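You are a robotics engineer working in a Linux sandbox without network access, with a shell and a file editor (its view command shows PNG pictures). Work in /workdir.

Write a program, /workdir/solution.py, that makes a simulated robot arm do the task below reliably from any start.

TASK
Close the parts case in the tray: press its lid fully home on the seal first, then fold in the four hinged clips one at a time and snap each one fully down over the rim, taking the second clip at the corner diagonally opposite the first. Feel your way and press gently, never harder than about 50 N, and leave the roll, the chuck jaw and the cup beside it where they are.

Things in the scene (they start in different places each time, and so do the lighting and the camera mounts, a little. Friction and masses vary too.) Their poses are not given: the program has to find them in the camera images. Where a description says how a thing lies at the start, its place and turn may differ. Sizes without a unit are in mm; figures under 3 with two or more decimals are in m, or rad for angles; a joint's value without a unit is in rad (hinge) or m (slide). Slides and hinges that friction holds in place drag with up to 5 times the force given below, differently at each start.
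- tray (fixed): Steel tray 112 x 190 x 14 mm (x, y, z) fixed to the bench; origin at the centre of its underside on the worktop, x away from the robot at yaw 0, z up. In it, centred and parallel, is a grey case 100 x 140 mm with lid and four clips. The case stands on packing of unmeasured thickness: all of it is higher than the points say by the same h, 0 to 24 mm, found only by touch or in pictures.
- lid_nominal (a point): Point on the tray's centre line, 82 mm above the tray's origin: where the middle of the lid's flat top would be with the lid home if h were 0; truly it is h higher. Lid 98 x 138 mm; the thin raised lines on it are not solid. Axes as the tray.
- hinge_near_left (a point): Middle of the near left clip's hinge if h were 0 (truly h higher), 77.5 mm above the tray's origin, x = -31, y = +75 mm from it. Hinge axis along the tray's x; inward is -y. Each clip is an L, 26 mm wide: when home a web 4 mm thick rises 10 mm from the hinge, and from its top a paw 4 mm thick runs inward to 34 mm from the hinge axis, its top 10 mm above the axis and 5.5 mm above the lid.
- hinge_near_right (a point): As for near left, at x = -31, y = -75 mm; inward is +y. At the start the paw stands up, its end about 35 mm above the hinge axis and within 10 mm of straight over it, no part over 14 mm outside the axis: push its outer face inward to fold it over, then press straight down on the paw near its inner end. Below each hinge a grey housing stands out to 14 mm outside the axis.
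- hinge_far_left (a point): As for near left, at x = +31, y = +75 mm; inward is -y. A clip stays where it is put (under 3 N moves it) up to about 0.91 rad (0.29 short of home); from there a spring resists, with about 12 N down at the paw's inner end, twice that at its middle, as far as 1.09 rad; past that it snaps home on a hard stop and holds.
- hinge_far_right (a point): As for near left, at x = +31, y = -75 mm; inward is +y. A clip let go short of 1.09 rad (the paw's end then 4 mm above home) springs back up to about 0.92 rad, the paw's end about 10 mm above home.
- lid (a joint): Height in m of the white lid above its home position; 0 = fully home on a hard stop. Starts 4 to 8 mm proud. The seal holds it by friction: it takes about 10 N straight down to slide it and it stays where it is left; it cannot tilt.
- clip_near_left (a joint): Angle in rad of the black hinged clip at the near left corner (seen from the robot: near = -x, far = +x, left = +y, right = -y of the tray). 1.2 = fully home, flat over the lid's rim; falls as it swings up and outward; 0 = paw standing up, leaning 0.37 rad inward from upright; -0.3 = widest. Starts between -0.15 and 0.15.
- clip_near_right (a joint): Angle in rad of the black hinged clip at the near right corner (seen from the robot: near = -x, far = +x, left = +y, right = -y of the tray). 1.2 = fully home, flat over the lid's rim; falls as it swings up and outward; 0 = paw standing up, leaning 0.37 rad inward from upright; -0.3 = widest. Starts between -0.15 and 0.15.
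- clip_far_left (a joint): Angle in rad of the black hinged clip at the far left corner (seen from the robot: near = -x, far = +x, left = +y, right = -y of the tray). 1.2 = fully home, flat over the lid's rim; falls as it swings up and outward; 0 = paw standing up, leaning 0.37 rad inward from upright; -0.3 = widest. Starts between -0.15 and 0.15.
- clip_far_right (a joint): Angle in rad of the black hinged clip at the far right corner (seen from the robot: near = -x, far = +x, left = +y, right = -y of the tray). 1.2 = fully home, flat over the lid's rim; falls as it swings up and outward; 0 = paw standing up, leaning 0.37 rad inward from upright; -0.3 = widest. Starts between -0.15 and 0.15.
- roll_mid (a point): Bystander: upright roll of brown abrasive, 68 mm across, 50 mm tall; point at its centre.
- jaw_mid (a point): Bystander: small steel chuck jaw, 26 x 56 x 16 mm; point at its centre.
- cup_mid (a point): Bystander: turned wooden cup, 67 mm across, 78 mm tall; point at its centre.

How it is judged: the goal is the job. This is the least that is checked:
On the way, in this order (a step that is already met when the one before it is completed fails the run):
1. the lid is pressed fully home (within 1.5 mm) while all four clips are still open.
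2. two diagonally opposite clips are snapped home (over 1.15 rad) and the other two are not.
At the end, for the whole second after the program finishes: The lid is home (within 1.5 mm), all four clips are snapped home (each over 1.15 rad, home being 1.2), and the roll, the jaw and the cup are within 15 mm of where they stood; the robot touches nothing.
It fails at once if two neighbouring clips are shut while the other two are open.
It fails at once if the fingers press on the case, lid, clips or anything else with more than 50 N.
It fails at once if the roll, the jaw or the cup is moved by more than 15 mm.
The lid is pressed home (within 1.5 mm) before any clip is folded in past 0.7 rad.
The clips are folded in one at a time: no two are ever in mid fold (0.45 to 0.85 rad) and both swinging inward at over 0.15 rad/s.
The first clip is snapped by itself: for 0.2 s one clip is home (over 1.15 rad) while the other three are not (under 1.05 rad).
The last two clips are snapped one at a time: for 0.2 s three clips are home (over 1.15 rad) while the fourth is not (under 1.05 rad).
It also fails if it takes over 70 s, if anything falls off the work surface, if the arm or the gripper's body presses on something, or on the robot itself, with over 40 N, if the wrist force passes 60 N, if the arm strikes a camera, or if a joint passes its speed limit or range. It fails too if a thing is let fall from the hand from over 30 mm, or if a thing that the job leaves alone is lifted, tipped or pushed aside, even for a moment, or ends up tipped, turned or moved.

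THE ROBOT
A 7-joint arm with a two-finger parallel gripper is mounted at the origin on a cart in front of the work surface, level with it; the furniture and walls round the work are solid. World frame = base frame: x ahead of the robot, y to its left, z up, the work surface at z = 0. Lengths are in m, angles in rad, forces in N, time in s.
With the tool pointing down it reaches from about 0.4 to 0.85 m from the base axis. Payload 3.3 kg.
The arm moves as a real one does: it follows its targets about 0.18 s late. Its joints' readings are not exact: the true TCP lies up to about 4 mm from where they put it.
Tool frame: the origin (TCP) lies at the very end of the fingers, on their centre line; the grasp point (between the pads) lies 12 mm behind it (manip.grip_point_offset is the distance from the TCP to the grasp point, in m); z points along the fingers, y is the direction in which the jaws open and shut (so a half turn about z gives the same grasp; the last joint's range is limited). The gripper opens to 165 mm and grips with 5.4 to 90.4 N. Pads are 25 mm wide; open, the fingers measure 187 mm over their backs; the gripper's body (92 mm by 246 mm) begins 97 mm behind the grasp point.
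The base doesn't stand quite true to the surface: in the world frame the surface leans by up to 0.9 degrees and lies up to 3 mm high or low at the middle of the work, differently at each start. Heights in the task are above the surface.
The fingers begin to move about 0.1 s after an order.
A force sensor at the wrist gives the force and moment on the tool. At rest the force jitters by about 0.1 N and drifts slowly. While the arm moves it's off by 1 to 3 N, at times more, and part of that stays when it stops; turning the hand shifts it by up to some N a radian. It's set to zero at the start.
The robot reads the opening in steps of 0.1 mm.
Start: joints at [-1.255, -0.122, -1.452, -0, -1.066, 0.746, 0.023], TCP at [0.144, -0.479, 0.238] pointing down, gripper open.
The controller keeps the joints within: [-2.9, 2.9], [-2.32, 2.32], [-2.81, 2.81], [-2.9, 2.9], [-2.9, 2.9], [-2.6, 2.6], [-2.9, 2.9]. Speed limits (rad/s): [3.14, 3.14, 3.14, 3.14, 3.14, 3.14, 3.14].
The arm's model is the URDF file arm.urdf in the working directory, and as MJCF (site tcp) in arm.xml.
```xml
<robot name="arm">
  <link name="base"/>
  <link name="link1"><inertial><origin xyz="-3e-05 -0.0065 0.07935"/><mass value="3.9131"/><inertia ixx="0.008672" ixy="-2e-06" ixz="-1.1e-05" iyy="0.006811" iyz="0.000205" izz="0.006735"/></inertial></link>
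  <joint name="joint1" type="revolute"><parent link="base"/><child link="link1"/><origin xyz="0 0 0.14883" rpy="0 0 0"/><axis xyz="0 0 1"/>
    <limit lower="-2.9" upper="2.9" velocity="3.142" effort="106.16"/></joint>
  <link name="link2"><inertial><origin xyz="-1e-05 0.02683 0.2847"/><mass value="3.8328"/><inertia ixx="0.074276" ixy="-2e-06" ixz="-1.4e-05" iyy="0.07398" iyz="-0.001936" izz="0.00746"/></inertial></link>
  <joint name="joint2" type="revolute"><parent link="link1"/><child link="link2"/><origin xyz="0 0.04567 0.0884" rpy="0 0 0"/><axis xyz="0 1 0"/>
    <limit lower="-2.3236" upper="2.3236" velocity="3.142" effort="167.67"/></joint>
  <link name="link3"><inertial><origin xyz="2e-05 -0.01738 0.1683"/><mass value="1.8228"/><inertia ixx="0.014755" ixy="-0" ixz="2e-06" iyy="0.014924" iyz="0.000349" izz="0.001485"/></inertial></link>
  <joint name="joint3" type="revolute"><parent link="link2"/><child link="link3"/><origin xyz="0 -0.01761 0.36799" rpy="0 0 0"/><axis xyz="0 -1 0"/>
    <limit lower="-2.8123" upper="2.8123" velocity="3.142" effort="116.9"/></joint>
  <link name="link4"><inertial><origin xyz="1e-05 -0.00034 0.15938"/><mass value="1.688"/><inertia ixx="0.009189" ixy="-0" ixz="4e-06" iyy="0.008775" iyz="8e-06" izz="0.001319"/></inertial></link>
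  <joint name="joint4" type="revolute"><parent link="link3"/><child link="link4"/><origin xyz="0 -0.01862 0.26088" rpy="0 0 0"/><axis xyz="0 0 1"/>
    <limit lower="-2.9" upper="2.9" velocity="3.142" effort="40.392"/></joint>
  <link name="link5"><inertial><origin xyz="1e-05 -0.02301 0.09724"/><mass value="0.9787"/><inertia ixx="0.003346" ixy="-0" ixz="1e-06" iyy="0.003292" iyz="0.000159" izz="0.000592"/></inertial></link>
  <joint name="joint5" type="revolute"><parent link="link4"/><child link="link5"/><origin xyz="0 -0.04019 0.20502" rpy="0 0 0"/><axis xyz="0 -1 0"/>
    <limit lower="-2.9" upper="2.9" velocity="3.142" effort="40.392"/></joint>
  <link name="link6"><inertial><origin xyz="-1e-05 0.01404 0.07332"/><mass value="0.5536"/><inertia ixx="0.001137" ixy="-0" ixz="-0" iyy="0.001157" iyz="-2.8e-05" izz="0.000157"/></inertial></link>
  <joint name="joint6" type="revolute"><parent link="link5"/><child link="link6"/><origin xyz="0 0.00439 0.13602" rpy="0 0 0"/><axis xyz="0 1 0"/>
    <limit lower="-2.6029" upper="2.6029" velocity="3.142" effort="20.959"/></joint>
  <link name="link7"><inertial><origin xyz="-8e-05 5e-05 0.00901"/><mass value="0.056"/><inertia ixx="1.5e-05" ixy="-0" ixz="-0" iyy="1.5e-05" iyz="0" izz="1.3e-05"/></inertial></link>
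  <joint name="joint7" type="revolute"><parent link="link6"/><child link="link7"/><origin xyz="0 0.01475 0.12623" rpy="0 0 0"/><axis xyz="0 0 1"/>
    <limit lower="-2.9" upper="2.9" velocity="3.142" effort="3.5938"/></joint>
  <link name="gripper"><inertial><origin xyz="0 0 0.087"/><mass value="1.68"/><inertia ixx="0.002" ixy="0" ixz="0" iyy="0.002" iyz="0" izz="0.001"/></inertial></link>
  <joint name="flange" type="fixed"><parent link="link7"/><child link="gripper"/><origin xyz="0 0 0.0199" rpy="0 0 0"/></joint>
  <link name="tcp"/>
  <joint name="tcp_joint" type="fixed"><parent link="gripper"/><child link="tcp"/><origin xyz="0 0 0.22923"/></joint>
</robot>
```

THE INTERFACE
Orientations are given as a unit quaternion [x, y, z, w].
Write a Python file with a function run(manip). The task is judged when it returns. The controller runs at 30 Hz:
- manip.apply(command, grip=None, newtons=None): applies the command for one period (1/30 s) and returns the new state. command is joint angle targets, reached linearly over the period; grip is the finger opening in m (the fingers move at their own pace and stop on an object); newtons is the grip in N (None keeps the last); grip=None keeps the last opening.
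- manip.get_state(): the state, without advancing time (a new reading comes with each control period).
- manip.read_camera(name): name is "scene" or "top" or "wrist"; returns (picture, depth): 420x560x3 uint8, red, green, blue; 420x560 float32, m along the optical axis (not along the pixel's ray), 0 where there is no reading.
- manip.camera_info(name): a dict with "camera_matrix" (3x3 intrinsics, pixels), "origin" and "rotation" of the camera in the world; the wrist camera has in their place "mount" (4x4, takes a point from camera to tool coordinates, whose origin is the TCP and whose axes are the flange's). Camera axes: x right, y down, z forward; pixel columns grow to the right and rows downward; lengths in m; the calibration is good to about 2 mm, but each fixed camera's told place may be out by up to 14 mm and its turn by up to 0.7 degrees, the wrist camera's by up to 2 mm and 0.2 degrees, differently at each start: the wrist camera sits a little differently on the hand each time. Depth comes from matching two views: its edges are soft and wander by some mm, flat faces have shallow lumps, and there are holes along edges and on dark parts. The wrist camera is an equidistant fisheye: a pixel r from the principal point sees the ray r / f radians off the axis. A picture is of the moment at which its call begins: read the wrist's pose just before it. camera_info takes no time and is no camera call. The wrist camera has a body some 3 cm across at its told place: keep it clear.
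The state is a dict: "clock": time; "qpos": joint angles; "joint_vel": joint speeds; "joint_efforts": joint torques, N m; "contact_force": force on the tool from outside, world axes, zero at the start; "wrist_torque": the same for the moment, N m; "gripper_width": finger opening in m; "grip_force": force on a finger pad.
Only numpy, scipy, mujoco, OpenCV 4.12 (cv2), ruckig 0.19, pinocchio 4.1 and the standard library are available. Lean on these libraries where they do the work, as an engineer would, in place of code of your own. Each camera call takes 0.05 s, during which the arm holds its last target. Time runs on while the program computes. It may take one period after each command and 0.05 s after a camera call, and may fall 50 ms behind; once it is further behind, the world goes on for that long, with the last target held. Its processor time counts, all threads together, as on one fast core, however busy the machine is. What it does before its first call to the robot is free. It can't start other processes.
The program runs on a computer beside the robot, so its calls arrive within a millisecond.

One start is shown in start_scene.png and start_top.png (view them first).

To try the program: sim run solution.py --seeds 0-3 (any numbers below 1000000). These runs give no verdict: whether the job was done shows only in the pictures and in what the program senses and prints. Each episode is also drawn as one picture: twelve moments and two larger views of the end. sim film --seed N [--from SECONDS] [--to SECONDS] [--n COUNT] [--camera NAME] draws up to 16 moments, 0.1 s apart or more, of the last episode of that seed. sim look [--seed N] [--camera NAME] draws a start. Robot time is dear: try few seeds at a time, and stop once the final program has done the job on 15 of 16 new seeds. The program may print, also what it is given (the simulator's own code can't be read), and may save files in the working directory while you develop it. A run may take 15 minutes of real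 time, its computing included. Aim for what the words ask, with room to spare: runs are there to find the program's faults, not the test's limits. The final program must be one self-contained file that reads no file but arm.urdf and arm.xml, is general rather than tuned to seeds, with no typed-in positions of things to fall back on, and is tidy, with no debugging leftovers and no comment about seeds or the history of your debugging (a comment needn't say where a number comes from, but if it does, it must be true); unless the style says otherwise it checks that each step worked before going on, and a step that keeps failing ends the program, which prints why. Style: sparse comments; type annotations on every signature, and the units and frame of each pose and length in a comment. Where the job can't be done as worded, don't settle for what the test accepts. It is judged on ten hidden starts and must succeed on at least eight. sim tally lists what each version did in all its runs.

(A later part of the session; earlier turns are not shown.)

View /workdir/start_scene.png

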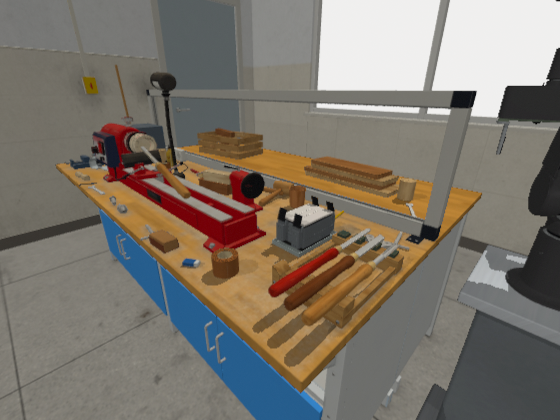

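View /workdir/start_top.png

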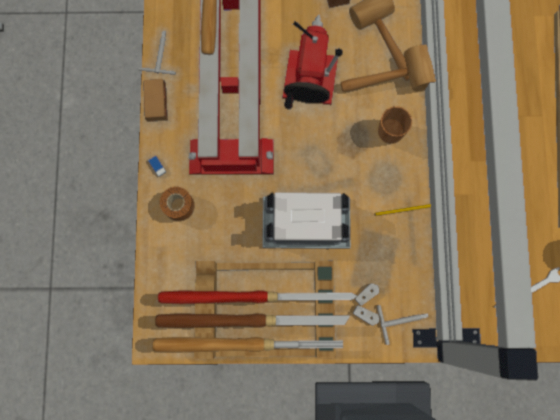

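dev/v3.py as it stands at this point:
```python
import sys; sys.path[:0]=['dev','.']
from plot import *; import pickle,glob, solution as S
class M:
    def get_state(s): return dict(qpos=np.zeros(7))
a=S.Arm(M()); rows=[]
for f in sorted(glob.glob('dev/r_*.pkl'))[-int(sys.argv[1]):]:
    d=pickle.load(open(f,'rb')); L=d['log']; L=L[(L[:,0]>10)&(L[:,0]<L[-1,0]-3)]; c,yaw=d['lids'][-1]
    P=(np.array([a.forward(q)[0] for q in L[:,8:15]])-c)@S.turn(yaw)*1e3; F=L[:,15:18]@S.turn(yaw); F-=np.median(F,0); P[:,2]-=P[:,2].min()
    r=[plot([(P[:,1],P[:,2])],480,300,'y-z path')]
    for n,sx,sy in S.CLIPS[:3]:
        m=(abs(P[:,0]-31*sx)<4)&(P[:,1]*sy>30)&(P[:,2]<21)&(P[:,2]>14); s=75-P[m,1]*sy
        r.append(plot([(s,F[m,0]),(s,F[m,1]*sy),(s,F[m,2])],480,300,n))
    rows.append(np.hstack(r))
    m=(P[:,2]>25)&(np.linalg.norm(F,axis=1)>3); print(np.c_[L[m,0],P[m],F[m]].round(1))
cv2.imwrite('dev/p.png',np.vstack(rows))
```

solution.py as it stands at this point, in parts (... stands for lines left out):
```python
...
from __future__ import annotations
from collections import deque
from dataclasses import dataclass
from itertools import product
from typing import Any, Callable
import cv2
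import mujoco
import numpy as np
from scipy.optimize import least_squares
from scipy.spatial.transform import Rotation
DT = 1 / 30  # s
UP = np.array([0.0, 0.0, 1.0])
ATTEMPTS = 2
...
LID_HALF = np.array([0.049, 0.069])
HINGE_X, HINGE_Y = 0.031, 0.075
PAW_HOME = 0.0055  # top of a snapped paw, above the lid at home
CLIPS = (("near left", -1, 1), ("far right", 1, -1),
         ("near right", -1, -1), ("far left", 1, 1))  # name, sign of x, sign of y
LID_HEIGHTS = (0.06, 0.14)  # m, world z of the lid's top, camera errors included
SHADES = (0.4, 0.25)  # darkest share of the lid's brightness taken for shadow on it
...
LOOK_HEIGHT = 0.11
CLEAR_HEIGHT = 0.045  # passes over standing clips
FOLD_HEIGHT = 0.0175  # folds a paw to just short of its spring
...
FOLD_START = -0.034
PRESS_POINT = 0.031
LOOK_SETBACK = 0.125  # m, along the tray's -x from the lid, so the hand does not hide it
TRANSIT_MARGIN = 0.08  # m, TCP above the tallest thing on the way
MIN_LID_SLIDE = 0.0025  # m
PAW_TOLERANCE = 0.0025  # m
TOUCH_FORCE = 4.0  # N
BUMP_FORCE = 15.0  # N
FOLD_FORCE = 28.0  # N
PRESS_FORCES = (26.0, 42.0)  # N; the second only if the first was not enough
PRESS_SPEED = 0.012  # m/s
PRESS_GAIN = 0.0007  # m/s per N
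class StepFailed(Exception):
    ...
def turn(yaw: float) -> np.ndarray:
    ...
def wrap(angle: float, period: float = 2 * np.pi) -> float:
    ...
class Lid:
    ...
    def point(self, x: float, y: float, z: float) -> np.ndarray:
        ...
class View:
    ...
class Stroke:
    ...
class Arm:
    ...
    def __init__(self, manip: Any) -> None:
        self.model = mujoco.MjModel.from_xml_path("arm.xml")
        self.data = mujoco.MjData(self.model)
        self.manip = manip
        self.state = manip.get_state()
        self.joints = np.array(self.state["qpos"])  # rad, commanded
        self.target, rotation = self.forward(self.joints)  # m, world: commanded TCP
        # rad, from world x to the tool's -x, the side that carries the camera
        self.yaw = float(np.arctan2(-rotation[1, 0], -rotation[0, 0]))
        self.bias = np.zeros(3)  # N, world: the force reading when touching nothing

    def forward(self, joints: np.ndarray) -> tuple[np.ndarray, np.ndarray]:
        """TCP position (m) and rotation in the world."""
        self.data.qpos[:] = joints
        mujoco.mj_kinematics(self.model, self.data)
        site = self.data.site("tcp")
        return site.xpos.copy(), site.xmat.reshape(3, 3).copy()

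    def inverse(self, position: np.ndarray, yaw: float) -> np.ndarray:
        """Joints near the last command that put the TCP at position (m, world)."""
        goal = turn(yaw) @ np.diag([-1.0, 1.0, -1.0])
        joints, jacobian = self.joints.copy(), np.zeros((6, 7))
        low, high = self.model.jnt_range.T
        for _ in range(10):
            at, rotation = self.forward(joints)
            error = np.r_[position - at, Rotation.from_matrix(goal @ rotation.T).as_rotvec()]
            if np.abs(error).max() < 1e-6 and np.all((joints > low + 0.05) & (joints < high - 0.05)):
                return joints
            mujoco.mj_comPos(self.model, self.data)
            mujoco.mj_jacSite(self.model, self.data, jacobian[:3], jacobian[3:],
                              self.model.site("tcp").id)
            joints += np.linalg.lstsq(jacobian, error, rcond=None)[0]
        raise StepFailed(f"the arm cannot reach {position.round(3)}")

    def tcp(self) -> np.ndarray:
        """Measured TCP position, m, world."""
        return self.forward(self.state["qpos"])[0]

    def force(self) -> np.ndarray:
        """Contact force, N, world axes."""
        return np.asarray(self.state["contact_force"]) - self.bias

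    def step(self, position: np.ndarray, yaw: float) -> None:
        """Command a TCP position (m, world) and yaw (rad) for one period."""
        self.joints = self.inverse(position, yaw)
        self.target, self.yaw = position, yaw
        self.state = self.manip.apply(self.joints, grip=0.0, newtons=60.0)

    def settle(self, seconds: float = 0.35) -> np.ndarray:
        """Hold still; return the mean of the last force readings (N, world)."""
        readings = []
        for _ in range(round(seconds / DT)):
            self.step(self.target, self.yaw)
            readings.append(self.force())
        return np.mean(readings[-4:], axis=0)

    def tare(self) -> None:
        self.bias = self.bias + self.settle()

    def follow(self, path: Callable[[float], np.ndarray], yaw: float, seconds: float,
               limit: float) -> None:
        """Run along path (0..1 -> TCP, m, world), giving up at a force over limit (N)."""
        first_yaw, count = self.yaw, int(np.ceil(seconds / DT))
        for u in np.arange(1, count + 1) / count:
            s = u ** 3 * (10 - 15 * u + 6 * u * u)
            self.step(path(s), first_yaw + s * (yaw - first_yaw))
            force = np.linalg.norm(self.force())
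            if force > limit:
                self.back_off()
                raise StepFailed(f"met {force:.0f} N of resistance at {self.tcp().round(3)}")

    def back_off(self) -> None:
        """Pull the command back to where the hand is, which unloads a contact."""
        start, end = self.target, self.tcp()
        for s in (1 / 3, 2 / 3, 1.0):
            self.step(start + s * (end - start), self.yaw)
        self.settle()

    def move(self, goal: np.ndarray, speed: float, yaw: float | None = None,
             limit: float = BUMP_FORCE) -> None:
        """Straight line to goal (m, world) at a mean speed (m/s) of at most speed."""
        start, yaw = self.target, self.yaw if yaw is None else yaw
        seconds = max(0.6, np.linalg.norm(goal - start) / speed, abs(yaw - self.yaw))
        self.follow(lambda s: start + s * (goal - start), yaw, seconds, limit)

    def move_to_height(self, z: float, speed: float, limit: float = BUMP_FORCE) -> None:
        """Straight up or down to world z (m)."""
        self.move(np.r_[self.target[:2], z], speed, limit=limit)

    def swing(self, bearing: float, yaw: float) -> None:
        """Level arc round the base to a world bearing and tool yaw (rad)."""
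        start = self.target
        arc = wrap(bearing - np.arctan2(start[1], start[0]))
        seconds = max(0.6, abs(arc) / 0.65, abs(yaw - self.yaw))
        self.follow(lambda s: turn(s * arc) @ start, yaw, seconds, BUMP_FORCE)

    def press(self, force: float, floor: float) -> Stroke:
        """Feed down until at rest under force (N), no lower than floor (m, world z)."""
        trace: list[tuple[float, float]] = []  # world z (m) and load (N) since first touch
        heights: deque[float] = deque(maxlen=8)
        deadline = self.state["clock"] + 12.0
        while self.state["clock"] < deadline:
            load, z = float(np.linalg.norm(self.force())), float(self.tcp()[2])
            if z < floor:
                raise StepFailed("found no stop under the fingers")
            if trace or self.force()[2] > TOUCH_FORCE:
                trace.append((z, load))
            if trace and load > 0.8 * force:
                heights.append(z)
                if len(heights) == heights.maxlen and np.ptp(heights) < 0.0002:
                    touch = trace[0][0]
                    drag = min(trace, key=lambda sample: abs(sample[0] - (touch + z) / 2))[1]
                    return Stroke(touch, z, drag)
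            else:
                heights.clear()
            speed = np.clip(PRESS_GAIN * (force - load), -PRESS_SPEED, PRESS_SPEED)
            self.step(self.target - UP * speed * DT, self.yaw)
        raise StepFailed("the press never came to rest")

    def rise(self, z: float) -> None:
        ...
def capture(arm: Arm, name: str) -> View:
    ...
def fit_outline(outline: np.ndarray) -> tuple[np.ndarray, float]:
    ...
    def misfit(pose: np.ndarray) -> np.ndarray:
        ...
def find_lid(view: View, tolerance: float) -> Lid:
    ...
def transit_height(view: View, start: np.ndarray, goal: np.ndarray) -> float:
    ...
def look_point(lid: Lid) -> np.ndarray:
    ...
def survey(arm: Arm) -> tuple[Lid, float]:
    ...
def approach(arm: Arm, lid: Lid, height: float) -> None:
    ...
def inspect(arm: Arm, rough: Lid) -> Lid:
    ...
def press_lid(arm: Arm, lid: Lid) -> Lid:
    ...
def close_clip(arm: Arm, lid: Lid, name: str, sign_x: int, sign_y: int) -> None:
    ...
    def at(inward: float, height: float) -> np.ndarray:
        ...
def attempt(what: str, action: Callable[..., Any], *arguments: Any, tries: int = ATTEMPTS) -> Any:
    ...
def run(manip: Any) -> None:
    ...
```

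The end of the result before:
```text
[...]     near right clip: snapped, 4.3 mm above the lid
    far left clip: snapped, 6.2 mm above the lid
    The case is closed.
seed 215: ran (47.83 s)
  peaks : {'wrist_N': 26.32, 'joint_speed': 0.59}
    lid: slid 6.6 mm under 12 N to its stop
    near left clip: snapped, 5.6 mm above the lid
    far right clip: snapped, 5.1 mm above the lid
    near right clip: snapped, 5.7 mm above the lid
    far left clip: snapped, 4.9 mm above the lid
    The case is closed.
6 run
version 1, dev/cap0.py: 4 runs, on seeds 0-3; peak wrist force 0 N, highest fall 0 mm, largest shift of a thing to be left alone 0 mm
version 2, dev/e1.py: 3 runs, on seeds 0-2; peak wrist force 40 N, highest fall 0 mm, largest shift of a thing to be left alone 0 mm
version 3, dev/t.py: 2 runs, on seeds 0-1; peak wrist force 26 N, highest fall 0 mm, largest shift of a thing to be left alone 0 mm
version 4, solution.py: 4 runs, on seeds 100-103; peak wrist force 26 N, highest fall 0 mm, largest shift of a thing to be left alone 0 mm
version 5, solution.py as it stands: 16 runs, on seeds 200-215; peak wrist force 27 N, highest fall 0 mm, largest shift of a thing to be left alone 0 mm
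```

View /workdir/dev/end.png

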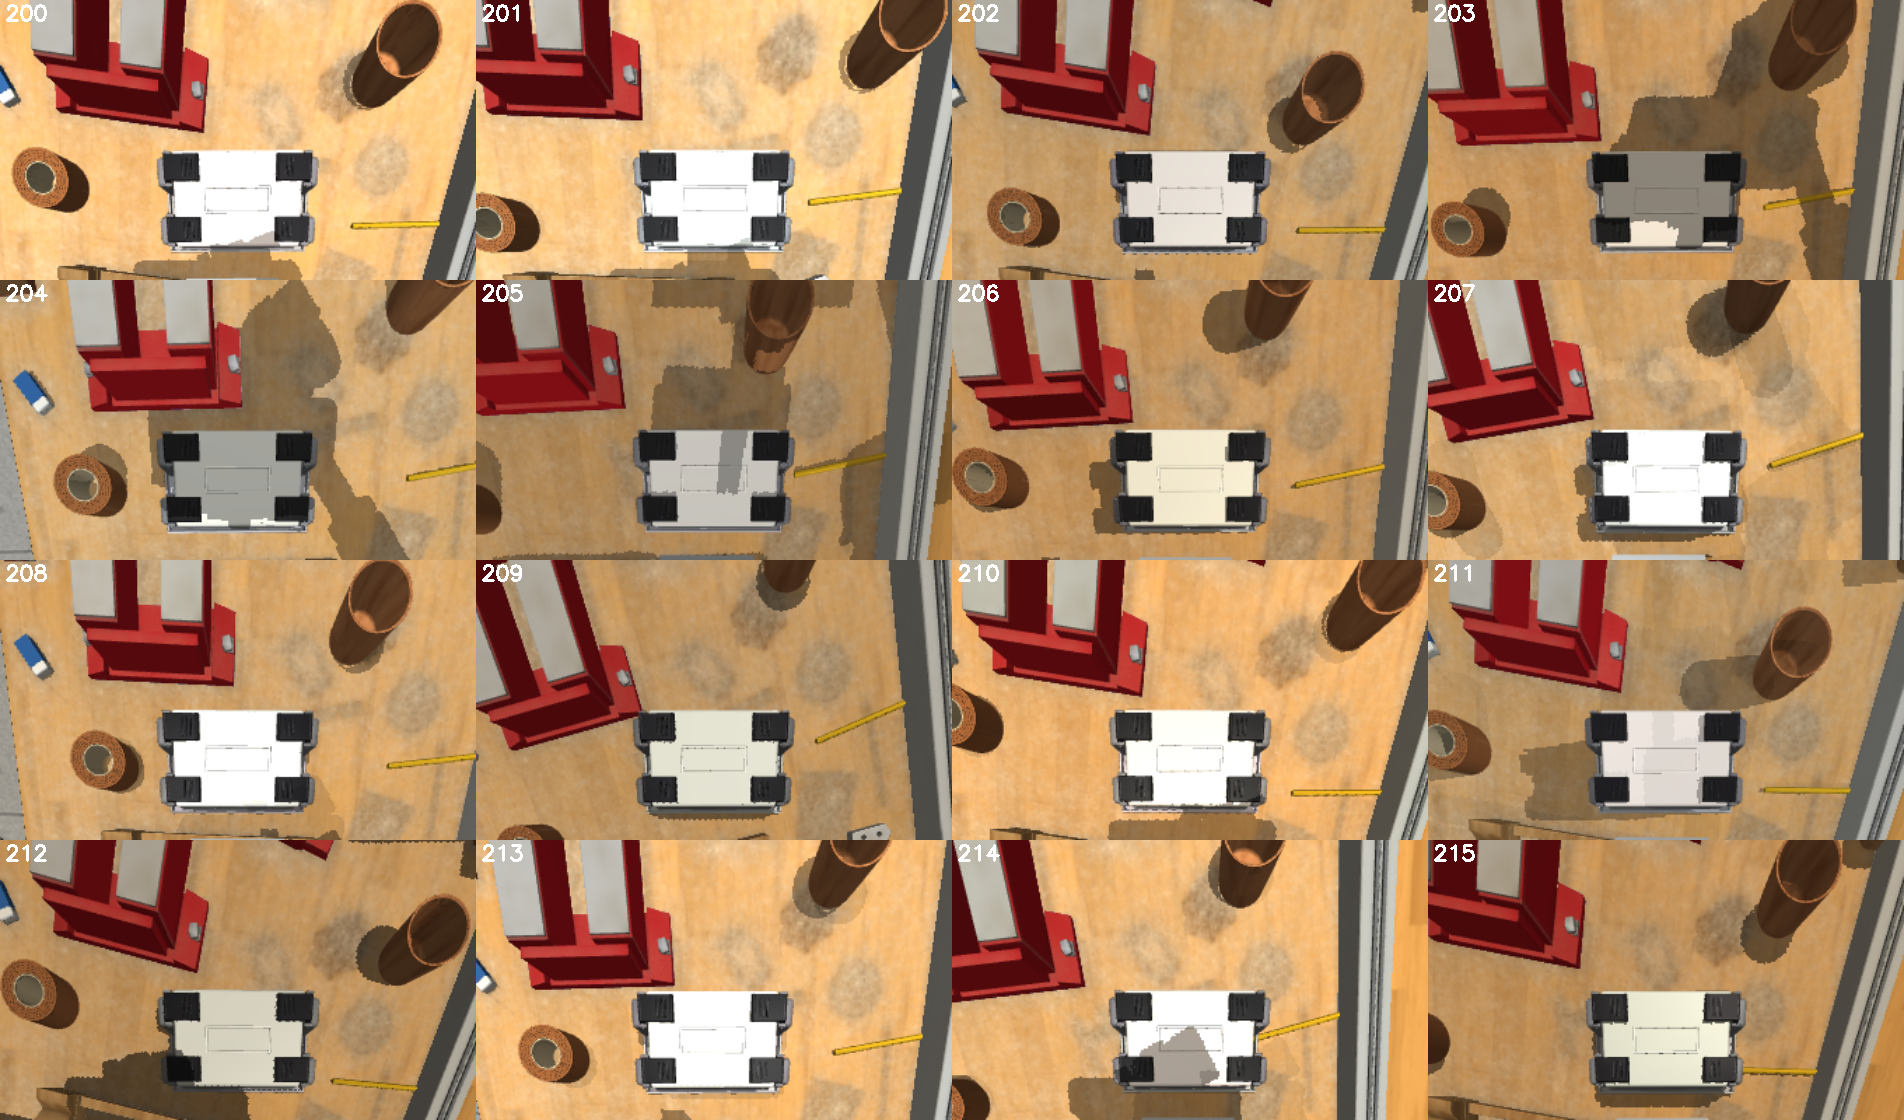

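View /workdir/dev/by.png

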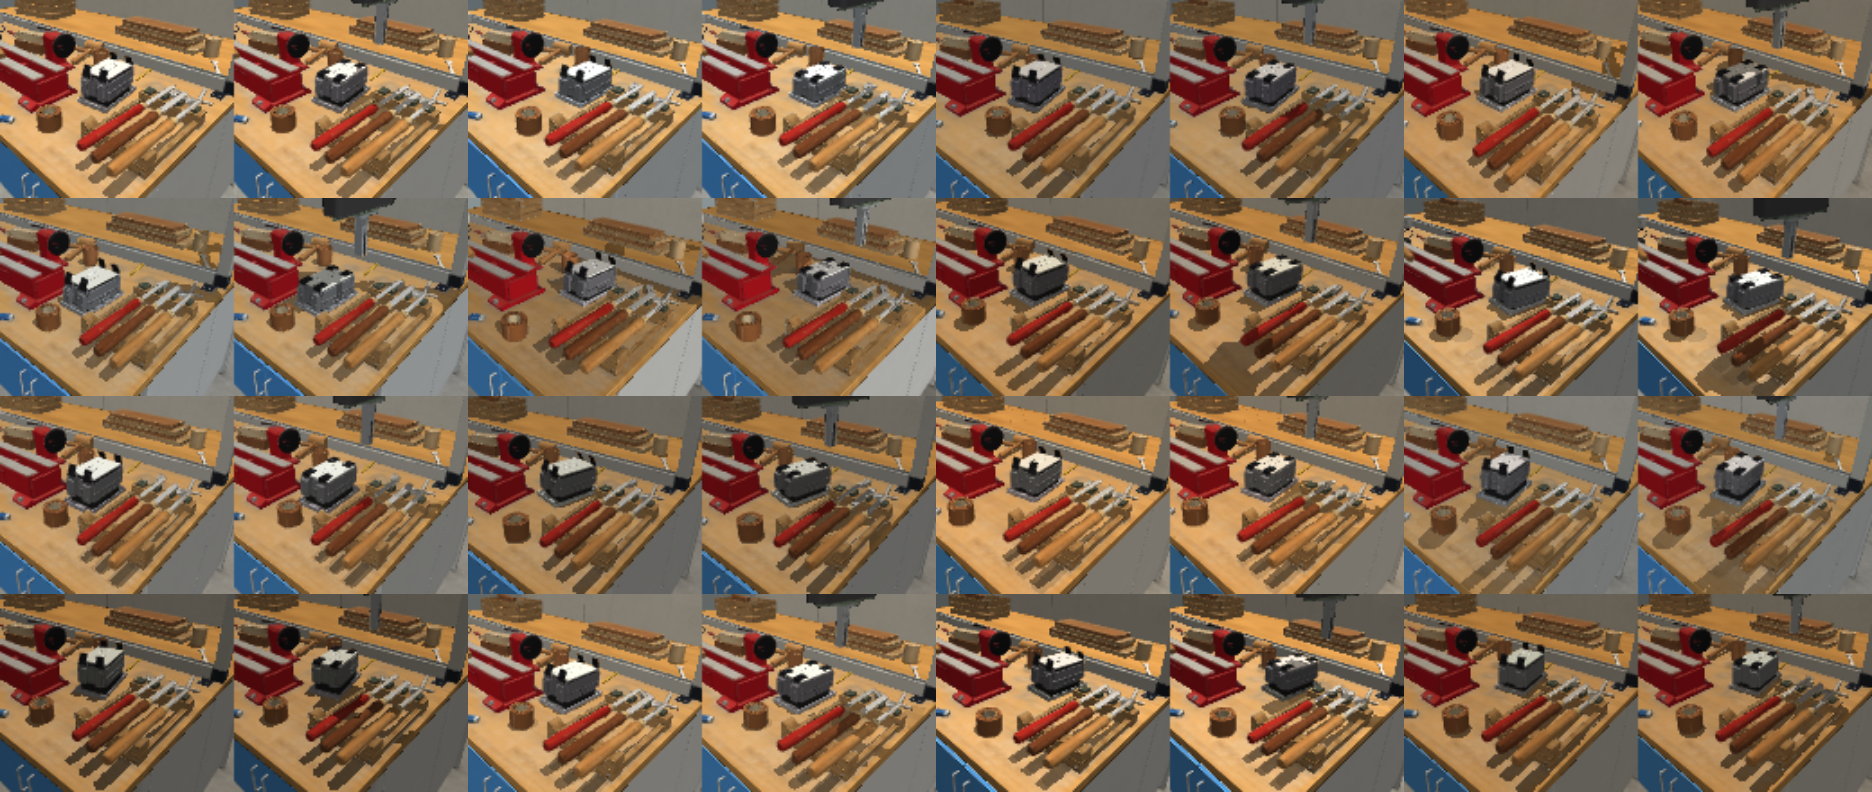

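```bash
cd /workdir; f=$(sim film --seed 214 --from 22.6 --to 31.6 --n 10 --camera top | cut -d' ' -f2); cp $f dev/a.png;  f=$(sim film --seed 214 --from 23.2 --to 31.2 --n 2 --camera top | cut -d' ' -f2); cp $f dev/b.png; sed -n 1,55p solution.py; sed -n '/^def press_lid/,$p' solution.py
```

View /workdir/dev/b.png

```text
"""Close the parts case: press the lid home, then fold and snap the four clips.

The shut fingers, pointing down, are the only tool. The cameras give the lid's
place and turn; heights are found, and every step is checked, by touch.
Units are m, rad, N and s; positions are in the world frame unless noted.
"""
from __future__ import annotations

from collections import deque
from dataclasses import dataclass
from itertools import product
from typing import Any, Callable

import cv2
import mujoco
import numpy as np
from scipy.optimize import least_squares
from scipy.spatial.transform import Rotation

DT = 1 / 30  # s
UP = np.array([0.0, 0.0, 1.0])
ATTEMPTS = 2

# The case: m, in the tray's axes, from the middle of the lid's top.
LID_HALF = np.array([0.049, 0.069])
HINGE_X, HINGE_Y = 0.031, 0.075
PAW_HOME = 0.0055  # top of a snapped paw, above the lid at home
CLIPS = (("near left", -1, 1), ("far right", 1, -1),
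         ("near right", -1, -1), ("far left", 1, 1))  # name, sign of x, sign of y
LID_HEIGHTS = (0.06, 0.14)  # m, world z of the lid's top, camera errors included
SHADES = (0.4, 0.25)  # darkest share of the lid's brightness taken for shadow on it

# TCP heights, m above the lid's top.
LOOK_HEIGHT = 0.11
CLEAR_HEIGHT = 0.045  # passes over standing clips
FOLD_HEIGHT = 0.0175  # folds a paw to just short of its spring
# TCP offsets, m inward from a hinge axis.
FOLD_START = -0.034
PRESS_POINT = 0.031

LOOK_SETBACK = 0.125  # m, along the tray's -x from the lid, so the hand does not hide it
TRANSIT_MARGIN = 0.08  # m, TCP above the tallest thing on the way
MIN_LID_SLIDE = 0.0025  # m
PAW_TOLERANCE = 0.0025  # m

TOUCH_FORCE = 4.0  # N
BUMP_FORCE = 15.0  # N
FOLD_FORCE = 28.0  # N
PRESS_FORCES = (26.0, 42.0)  # N; the second only if the first was not enough
PRESS_SPEED = 0.012  # m/s
PRESS_GAIN = 0.0007  # m/s per N


class StepFailed(Exception):
    """A step did not do what it should; the message says why."""
def press_lid(arm: Arm, lid: Lid) -> Lid:
    """Press the lid onto its stop; returns its pose with the height as felt."""
    # A quarter turn keeps the hand's long ends and its camera away from the bench's rail.
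    arm.move(lid.point(0.0, 0.0, CLEAR_HEIGHT + 0.01), 0.12, lid.yaw + np.pi / 2)
    arm.move_to_height(lid.centre[2] + 0.014, 0.05)
    arm.tare()
    proud = -np.inf
    try:
        for force in PRESS_FORCES:
            stroke = arm.press(force, lid.centre[2] - 0.025)
            proud = max(proud, stroke.touch)
            slide = proud - stroke.stop
            # Home: it slid, then stood still under clearly more than the seal's drag.
            if slide > MIN_LID_SLIDE and (stroke.drag < force - 5.0 or force == PRESS_FORCES[-1]):
                print(f"lid: slid {1e3 * slide:.1f} mm under {stroke.drag:.0f} N to its stop")
                return Lid(np.r_[lid.centre[:2], stroke.stop], lid.yaw)
        raise StepFailed(f"the lid did not slide under {PRESS_FORCES[-1]:.0f} N")
    finally:
        arm.rise(arm.tcp()[2] + CLEAR_HEIGHT)


def close_clip(arm: Arm, lid: Lid, name: str, sign_x: int, sign_y: int) -> None:
    """Fold one clip in, snap it down and check that it stays down."""
    def at(inward: float, height: float) -> np.ndarray:
        # m inward from the hinge and above the lid -> m, world
        return lid.point(sign_x * HINGE_X, sign_y * (HINGE_Y - inward), height)

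    home = lid.centre[2] + PAW_HOME
    try:
        arm.move(at(FOLD_START, CLEAR_HEIGHT), 0.12)
        arm.move(at(FOLD_START, FOLD_HEIGHT), 0.04)
        arm.tare()
        arm.move(at(PRESS_POINT, FOLD_HEIGHT), 0.035, limit=FOLD_FORCE)
        arm.settle(0.2)
        for force in PRESS_FORCES:
            stop = arm.press(force, lid.centre[2] - 0.004).stop
            if stop < home + PAW_TOLERANCE:
                break
        if abs(stop - home) > PAW_TOLERANCE:
            raise StepFailed(f"the fingers stopped {1e3 * (stop - home):+.1f} mm from the paw's home")
        # A paw that had not snapped would follow the fingers up and push on them.
        arm.rise(stop + 0.005)
        push = arm.settle(0.4)[2]
        if push > 1.5 * TOUCH_FORCE:
            raise StepFailed(f"the paw springs back with {push:.0f} N")
        print(f"{name} clip: snapped, {1e3 * (stop - lid.centre[2]):.1f} mm above the lid")
    finally:
        arm.rise(lid.centre[2] + CLEAR_HEIGHT)


def attempt(what: str, action: Callable[..., Any], *arguments: Any, tries: int = ATTEMPTS) -> Any:
    for number in range(1, tries + 1):
        try:
            return action(*arguments)
        except StepFailed as failure:
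            print(f"{what}, try {number}: {failure}")
    raise StepFailed(f"could not {what}")


def run(manip: Any) -> None:
    arm = Arm(manip)
    try:
        rough, height = attempt("find the case", survey, arm, tries=4)
        approach(arm, rough, height)
        lid = attempt("locate the lid", inspect, arm, rough, tries=4)
        lid = press_lid(arm, lid)
        for name, sign_x, sign_y in CLIPS:
            attempt(f"close the {name} clip", close_clip, arm, lid, name, sign_x, sign_y)
        arm.move(look_point(lid), 0.12, lid.yaw)
        arm.settle()
        print("The case is closed.")
    except StepFailed as failure:
        print(f"Stopped: {failure}")
```

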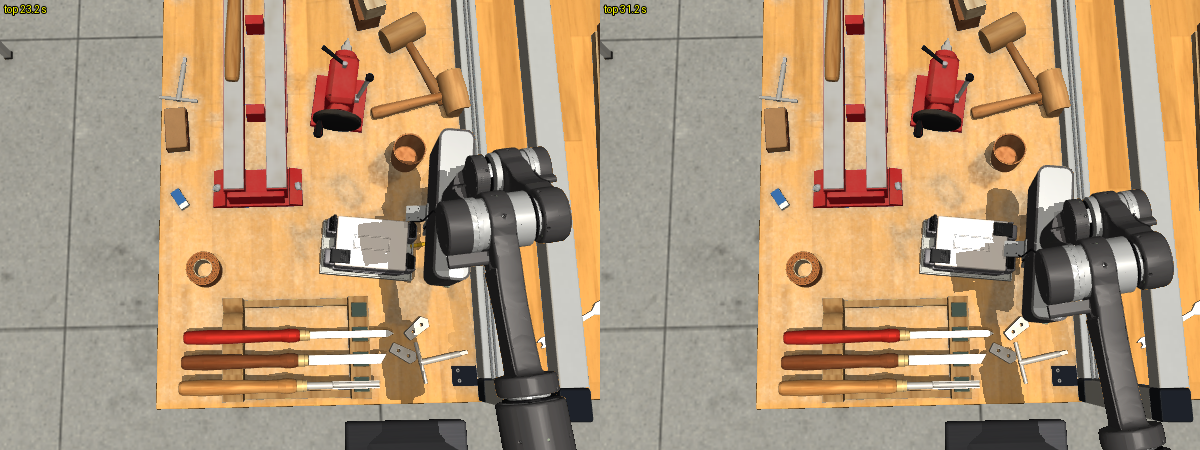

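```bash
cd /workdir; python3 - <<'E'
s=open('solution.py').read()
def rep(a,b,n=1):
    global s
    assert s.count(a)==n,(a,s.count(a))
    s=s.replace(a,b)
rep("PRESS_POINT = 0.031\n","PRESS_POINT = 0.031\nFOLD_LEAN = 0.12  # rad, inward at the start of a fold: keeps the wrist off the bench's rail\n")
rep('''        self.bias = np.zeros(3)''','''        self.lean = 0.0  # rad, of the wrist from upright towards the camera's side
        self.bias = np.zeros(3)''')
rep("def inverse(self, position: np.ndarray, yaw: float)","def inverse(self, position: np.ndarray, yaw: float, lean: float)")
rep("goal = turn(yaw) @ np.diag","goal = Rotation.from_euler(\"ZY\", [yaw, lean]).as_matrix() @ np.diag")
rep('''    def step(self, position: np.ndarray, yaw: float) -> None:
        """Command a TCP position (m, world) and yaw (rad) for one period."""
        self.joints = self.inverse(position, yaw)
        self.target, self.yaw = position, yaw
''','''    def step(self, position: np.ndarray, yaw: float, lean: float) -> None:
        """Command a TCP position (m, world), yaw and lean (rad) for one period."""
        self.joints = self.inverse(position, yaw, lean)
        self.target, self.yaw, self.lean = position, yaw, lean
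''')
rep("self.step(self.target, self.yaw)","self.step(self.target, self.yaw, self.lean)")
rep("self.step(start + s * (end - start), self.yaw)","self.step(start + s * (end - start), self.yaw, self.lean)")
rep("speed * DT, self.yaw)","speed * DT, self.yaw, self.lean)")
rep('''yaw: float, seconds: float,
               limit: float)''','''yaw: float, lean: float,
               seconds: float, limit: float)''')
rep("first_yaw, count = self.yaw, int","first_yaw, first_lean, count = self.yaw, self.lean, int")
rep("first_yaw + s * (yaw - first_yaw))","first_yaw + s * (yaw - first_yaw), first_lean + s * (lean - first_lean))")
rep('''             limit: float = BUMP_FORCE) -> None:
        """Straight line''','''             lean: float = 0.0, limit: float = BUMP_FORCE) -> None:
        """Straight line''')
rep("(goal - start), yaw, seconds, limit)","(goal - start), yaw, lean, seconds, limit)")
rep("speed, limit=limit)","speed, lean=self.lean, limit=limit)")
rep("@ start, yaw, seconds, BUMP_FORCE)","@ start, yaw, 0.0, seconds, BUMP_FORCE)")
rep('''CLEAR_HEIGHT), 0.12)
        arm.move(at(FOLD_START, FOLD_HEIGHT), 0.04)''','''CLEAR_HEIGHT), 0.12, lean=-sign_y * FOLD_LEAN)
        arm.move_to_height(lid.centre[2] + FOLD_HEIGHT, 0.04)''')
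rep("            # Home: it slid, then stood still under clearly more than the seal's drag.\n","            # Home: it slid, then stood still under well over the seal's drag, or at full force.\n")
open('solution.py','w').write(s)
E
cat solution.py dev/wrap.py > dev/t.py; sim run dev/t.py --seeds 214; python3 dev/v3.py 1; f=$(sim film --seed 214 --from 23.2 --to 31.2 --n 2 --camera top | cut -d' ' -f2); cp $f dev/b.png
```

View /workdir/dev/b.png

View /workdir/dev/p.png

```text
seed 214: ran (49.52 s)
  peaks (forces smoothed over 0.04 s; joint_speed as a share of its limit): {'wrist_N': 26.58, 'joint_speed': 0.61}
  printed:
      lid [0.5706 0.1552 0.1139] -0.147
      lid [0.5806 0.166  0.112 ] -0.104
    lid: slid 7.4 mm under 12 N to its stop
    near left clip: snapped, 5.6 mm above the lid
    far right clip: snapped, 4.9 mm above the lid
    near right clip: snapped, 4.3 mm above the lid
    far left clip: snapped, 6.2 mm above the lid
    The case is closed.
seed 214 drawn, picture: /workdir/pics/film_30_214.png
1 run
[[ 13.6  -1.7   4.8  45.2   1.6  -3.1  -0.2]
 [ 14.  -25.7  84.4  45.5  -2.3   3.3   0.1]
 [ 37.6 -26.9 -35.4  46.1   0.9  -2.9  -0.5]]
```

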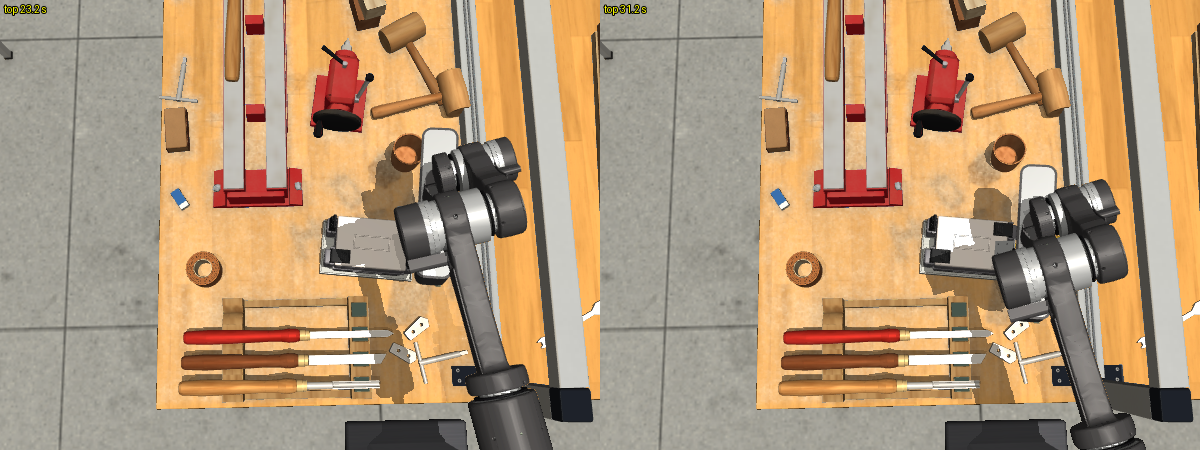

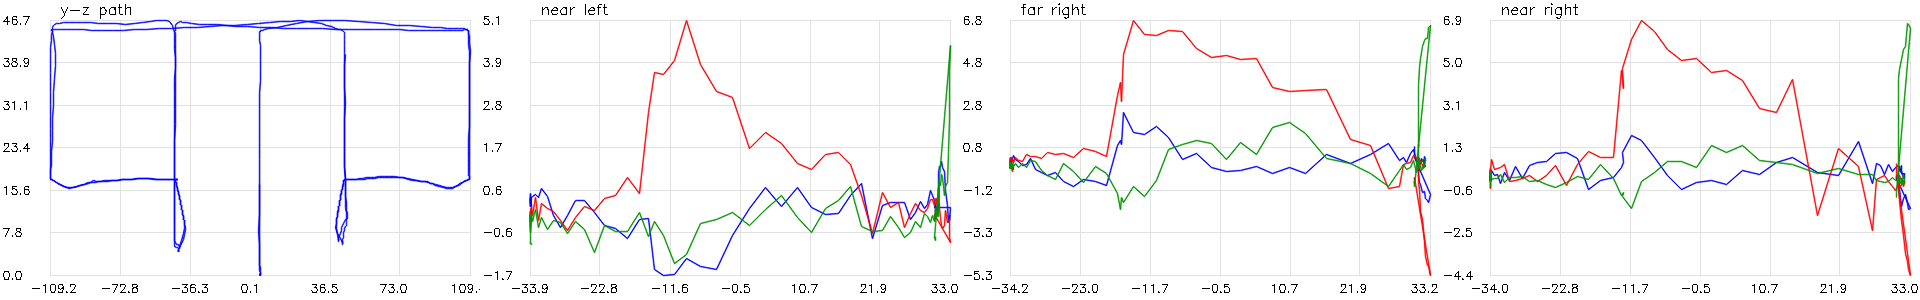

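```bash
cd /workdir; for r in 300-303 304-309 310-315; do sim run solution.py --seeds $r | grep -v -e drawn -e printed | sed 's/(forces.*limit)//' | tee -a dev/final.log; grep -q -e Stopped -e ', try' dev/final.log && break; done
python3 - <<'E'
import cv2,glob,numpy as np
t=[]
for s in range(300,316):
    im=cv2.imread(sorted(glob.glob(f'pics/film_*_{s}.png'))[-1]); c=cv2.resize(im[675:875,130:470],(476,280)); cv2.putText(c,str(s),(5,20),0,.7,(255,255,255),2); t.append(c)
cv2.imwrite('dev/end.png',np.vstack([np.hstack(t[i:i+4]) for i in range(0,16,4)]))
E
sim tally; awk 'length>105' solution.py
```

View /workdir/dev/end.png

```text
seed 300: ran (48.33 s)
  peaks : {'wrist_N': 26.33, 'joint_speed': 0.62}
    lid: slid 7.0 mm under 12 N to its stop
    near left clip: snapped, 5.3 mm above the lid
    far right clip: snapped, 5.3 mm above the lid
    near right clip: snapped, 4.9 mm above the lid
    far left clip: snapped, 5.7 mm above the lid
    The case is closed.
seed 301: ran (47.9 s)
  peaks : {'wrist_N': 26.02, 'joint_speed': 0.57}
    lid: slid 4.4 mm under 12 N to its stop
    near left clip: snapped, 5.8 mm above the lid
    far right clip: snapped, 4.7 mm above the lid
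    near right clip: snapped, 5.3 mm above the lid
    far left clip: snapped, 5.2 mm above the lid
    The case is closed.
seed 302: ran (48.23 s)
  peaks : {'wrist_N': 26.15, 'joint_speed': 0.59}
    lid: slid 7.1 mm under 12 N to its stop
    near left clip: snapped, 5.1 mm above the lid
    far right clip: snapped, 5.5 mm above the lid
    near right clip: snapped, 4.8 mm above the lid
    far left clip: snapped, 5.8 mm above the lid
    The case is closed.
seed 303: ran (48.37 s)
  peaks : {'wrist_N': 26.25, 'joint_speed': 0.6}
    lid: slid 7.5 mm under 12 N to its stop
    near left clip: snapped, 5.2 mm above the lid
    far right clip: snapped, 5.3 mm above the lid
    near right clip: snapped, 5.4 mm above the lid
    far left clip: snapped, 5.1 mm above the lid
    The case is closed.
4 run
seed 304: ran (48.13 s)
  peaks : {'wrist_N': 26.32, 'joint_speed': 0.62}
    lid: slid 4.3 mm under 11 N to its stop
    near left clip: snapped, 5.9 mm above the lid
    far right clip: snapped, 4.7 mm above the lid
    near right clip: snapped, 4.9 mm above the lid
    far left clip: snapped, 5.7 mm above the lid
    The case is closed.
seed 305: ran (48.13 s)
  peaks : {'wrist_N': 26.52, 'joint_speed': 0.6}
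    lid: slid 6.3 mm under 12 N to its stop
    near left clip: snapped, 5.9 mm above the lid
    far right clip: snapped, 4.6 mm above the lid
    near right clip: snapped, 4.4 mm above the lid
    far left clip: snapped, 6.0 mm above the lid
    The case is closed.
seed 306: ran (48.63 s)
  peaks : {'wrist_N': 26.33, 'joint_speed': 0.59}
    lid: slid 4.3 mm under 11 N to its stop
    near left clip: snapped, 5.9 mm above the lid
    far right clip: snapped, 4.6 mm above the lid
    near right clip: snapped, 4.5 mm above the lid
    far left clip: snapped, 6.0 mm above the lid
    The case is closed.
seed 307: ran (48.77 s)
  peaks : {'wrist_N': 26.16, 'joint_speed': 0.6}
    lid: slid 7.5 mm under 12 N to its stop
    near left clip: snapped, 6.1 mm above the lid
    far right clip: snapped, 4.4 mm above the lid
    near right clip: snapped, 4.8 mm above the lid
    far left clip: snapped, 5.6 mm above the lid
    The case is closed.
seed 308: ran (48.37 s)
  peaks : {'wrist_N': 26.2, 'joint_speed': 0.61}
    lid: slid 8.1 mm under 12 N to its stop
    near left clip: snapped, 5.0 mm above the lid
    far right clip: snapped, 5.6 mm above the lid
    near right clip: snapped, 4.9 mm above the lid
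    far left clip: snapped, 5.7 mm above the lid
    The case is closed.
seed 309: ran (47.93 s)
  peaks : {'wrist_N': 26.24, 'joint_speed': 0.57}
    lid: slid 5.4 mm under 12 N to its stop
    near left clip: snapped, 5.8 mm above the lid
    far right clip: snapped, 4.6 mm above the lid
    near right clip: snapped, 4.5 mm above the lid
    far left clip: snapped, 6.0 mm above the lid
    The case is closed.
6 run
seed 310: ran (48.37 s)
  peaks : {'wrist_N': 26.27, 'joint_speed': 0.59}
    lid: slid 6.9 mm under 12 N to its stop
    near left clip: snapped, 5.0 mm above the lid
    far right clip: snapped, 5.5 mm above the lid
    near right clip: snapped, 6.0 mm above the lid
    far left clip: snapped, 4.6 mm above the lid
    The case is closed.
seed 311: ran (48.47 s)
  peaks : {'wrist_N': 26.42, 'joint_speed': 0.6}
    lid: slid 5.7 mm under 11 N to its stop
    near left clip: snapped, 4.8 mm above the lid
    far right clip: snapped, 5.8 mm above the lid
    near right clip: snapped, 5.4 mm above the lid
    far left clip: snapped, 5.1 mm above the lid
    The case is closed.
seed 312: ran (48.67 s)
  peaks : {'wrist_N': 26.29, 'joint_speed': 0.61}
    lid: slid 6.6 mm under 12 N to its stop
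    near left clip: snapped, 4.8 mm above the lid
    far right clip: snapped, 5.7 mm above the lid
    near right clip: snapped, 5.8 mm above the lid
    far left clip: snapped, 4.7 mm above the lid
    The case is closed.
seed 313: ran (48.9 s)
  peaks : {'wrist_N': 25.85, 'joint_speed': 0.61}
    lid: slid 7.0 mm under 12 N to its stop
    near left clip: snapped, 4.7 mm above the lid
    far right clip: snapped, 5.8 mm above the lid
    near right clip: snapped, 4.9 mm above the lid
    far left clip: snapped, 5.6 mm above the lid
    The case is closed.
seed 314: ran (48.37 s)
  peaks : {'wrist_N': 26.4, 'joint_speed': 0.61}
    lid: slid 5.4 mm under 11 N to its stop
    near left clip: snapped, 5.2 mm above the lid
    far right clip: snapped, 5.3 mm above the lid
    near right clip: snapped, 4.8 mm above the lid
    far left clip: snapped, 5.7 mm above the lid
    The case is closed.
seed 315: ran (48.63 s)
  peaks : {'wrist_N': 26.33, 'joint_speed': 0.59}
    lid: slid 7.2 mm under 11 N to its stop
    near left clip: snapped, 5.6 mm above the lid
    far right clip: snapped, 4.9 mm above the lid
    near right clip: snapped, 4.9 mm above the lid
    far left clip: snapped, 5.7 mm above the lid
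    The case is closed.
6 run
version 1, dev/cap0.py: 4 runs, on seeds 0-3; peak wrist force 0 N, highest fall 0 mm, largest shift of a thing to be left alone 0 mm
version 2, dev/e1.py: 3 runs, on seeds 0-2; peak wrist force 40 N, highest fall 0 mm, largest shift of a thing to be left alone 0 mm
version 3, dev/t.py: 2 runs, on seeds 0-1; peak wrist force 26 N, highest fall 0 mm, largest shift of a thing to be left alone 0 mm
version 4, solution.py: 4 runs, on seeds 100-103; peak wrist force 26 N, highest fall 0 mm, largest shift of a thing to be left alone 0 mm
version 5, solution.py: 16 runs, on seeds 200-215; peak wrist force 27 N, highest fall 0 mm, largest shift of a thing to be left alone 0 mm
version 6, dev/t.py: 1 runs, on seeds 214; peak wrist force 27 N, highest fall 0 mm, largest shift of a thing to be left alone 0 mm
version 7, solution.py as it stands: 16 runs, on seeds 300-315; peak wrist force 26 N, highest fall 0 mm, largest shift of a thing to be left alone 0 mm
```

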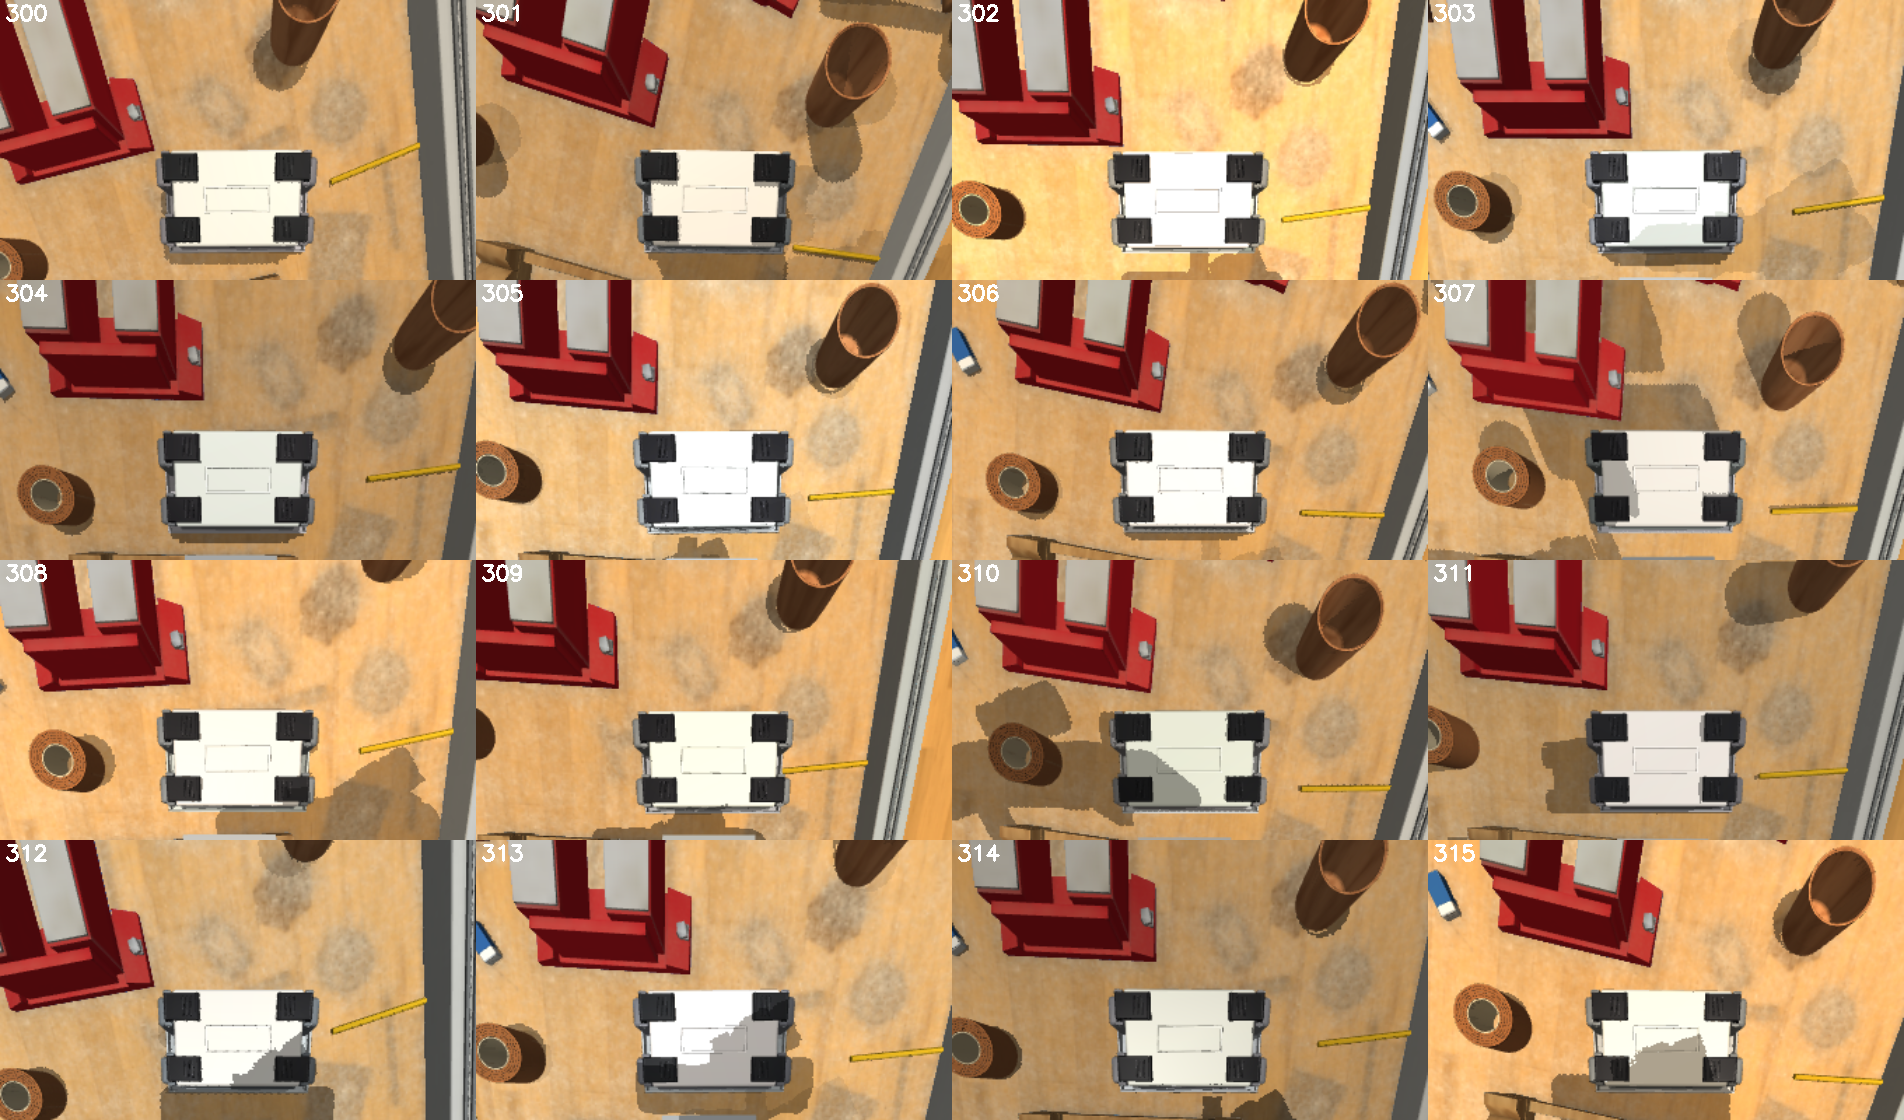

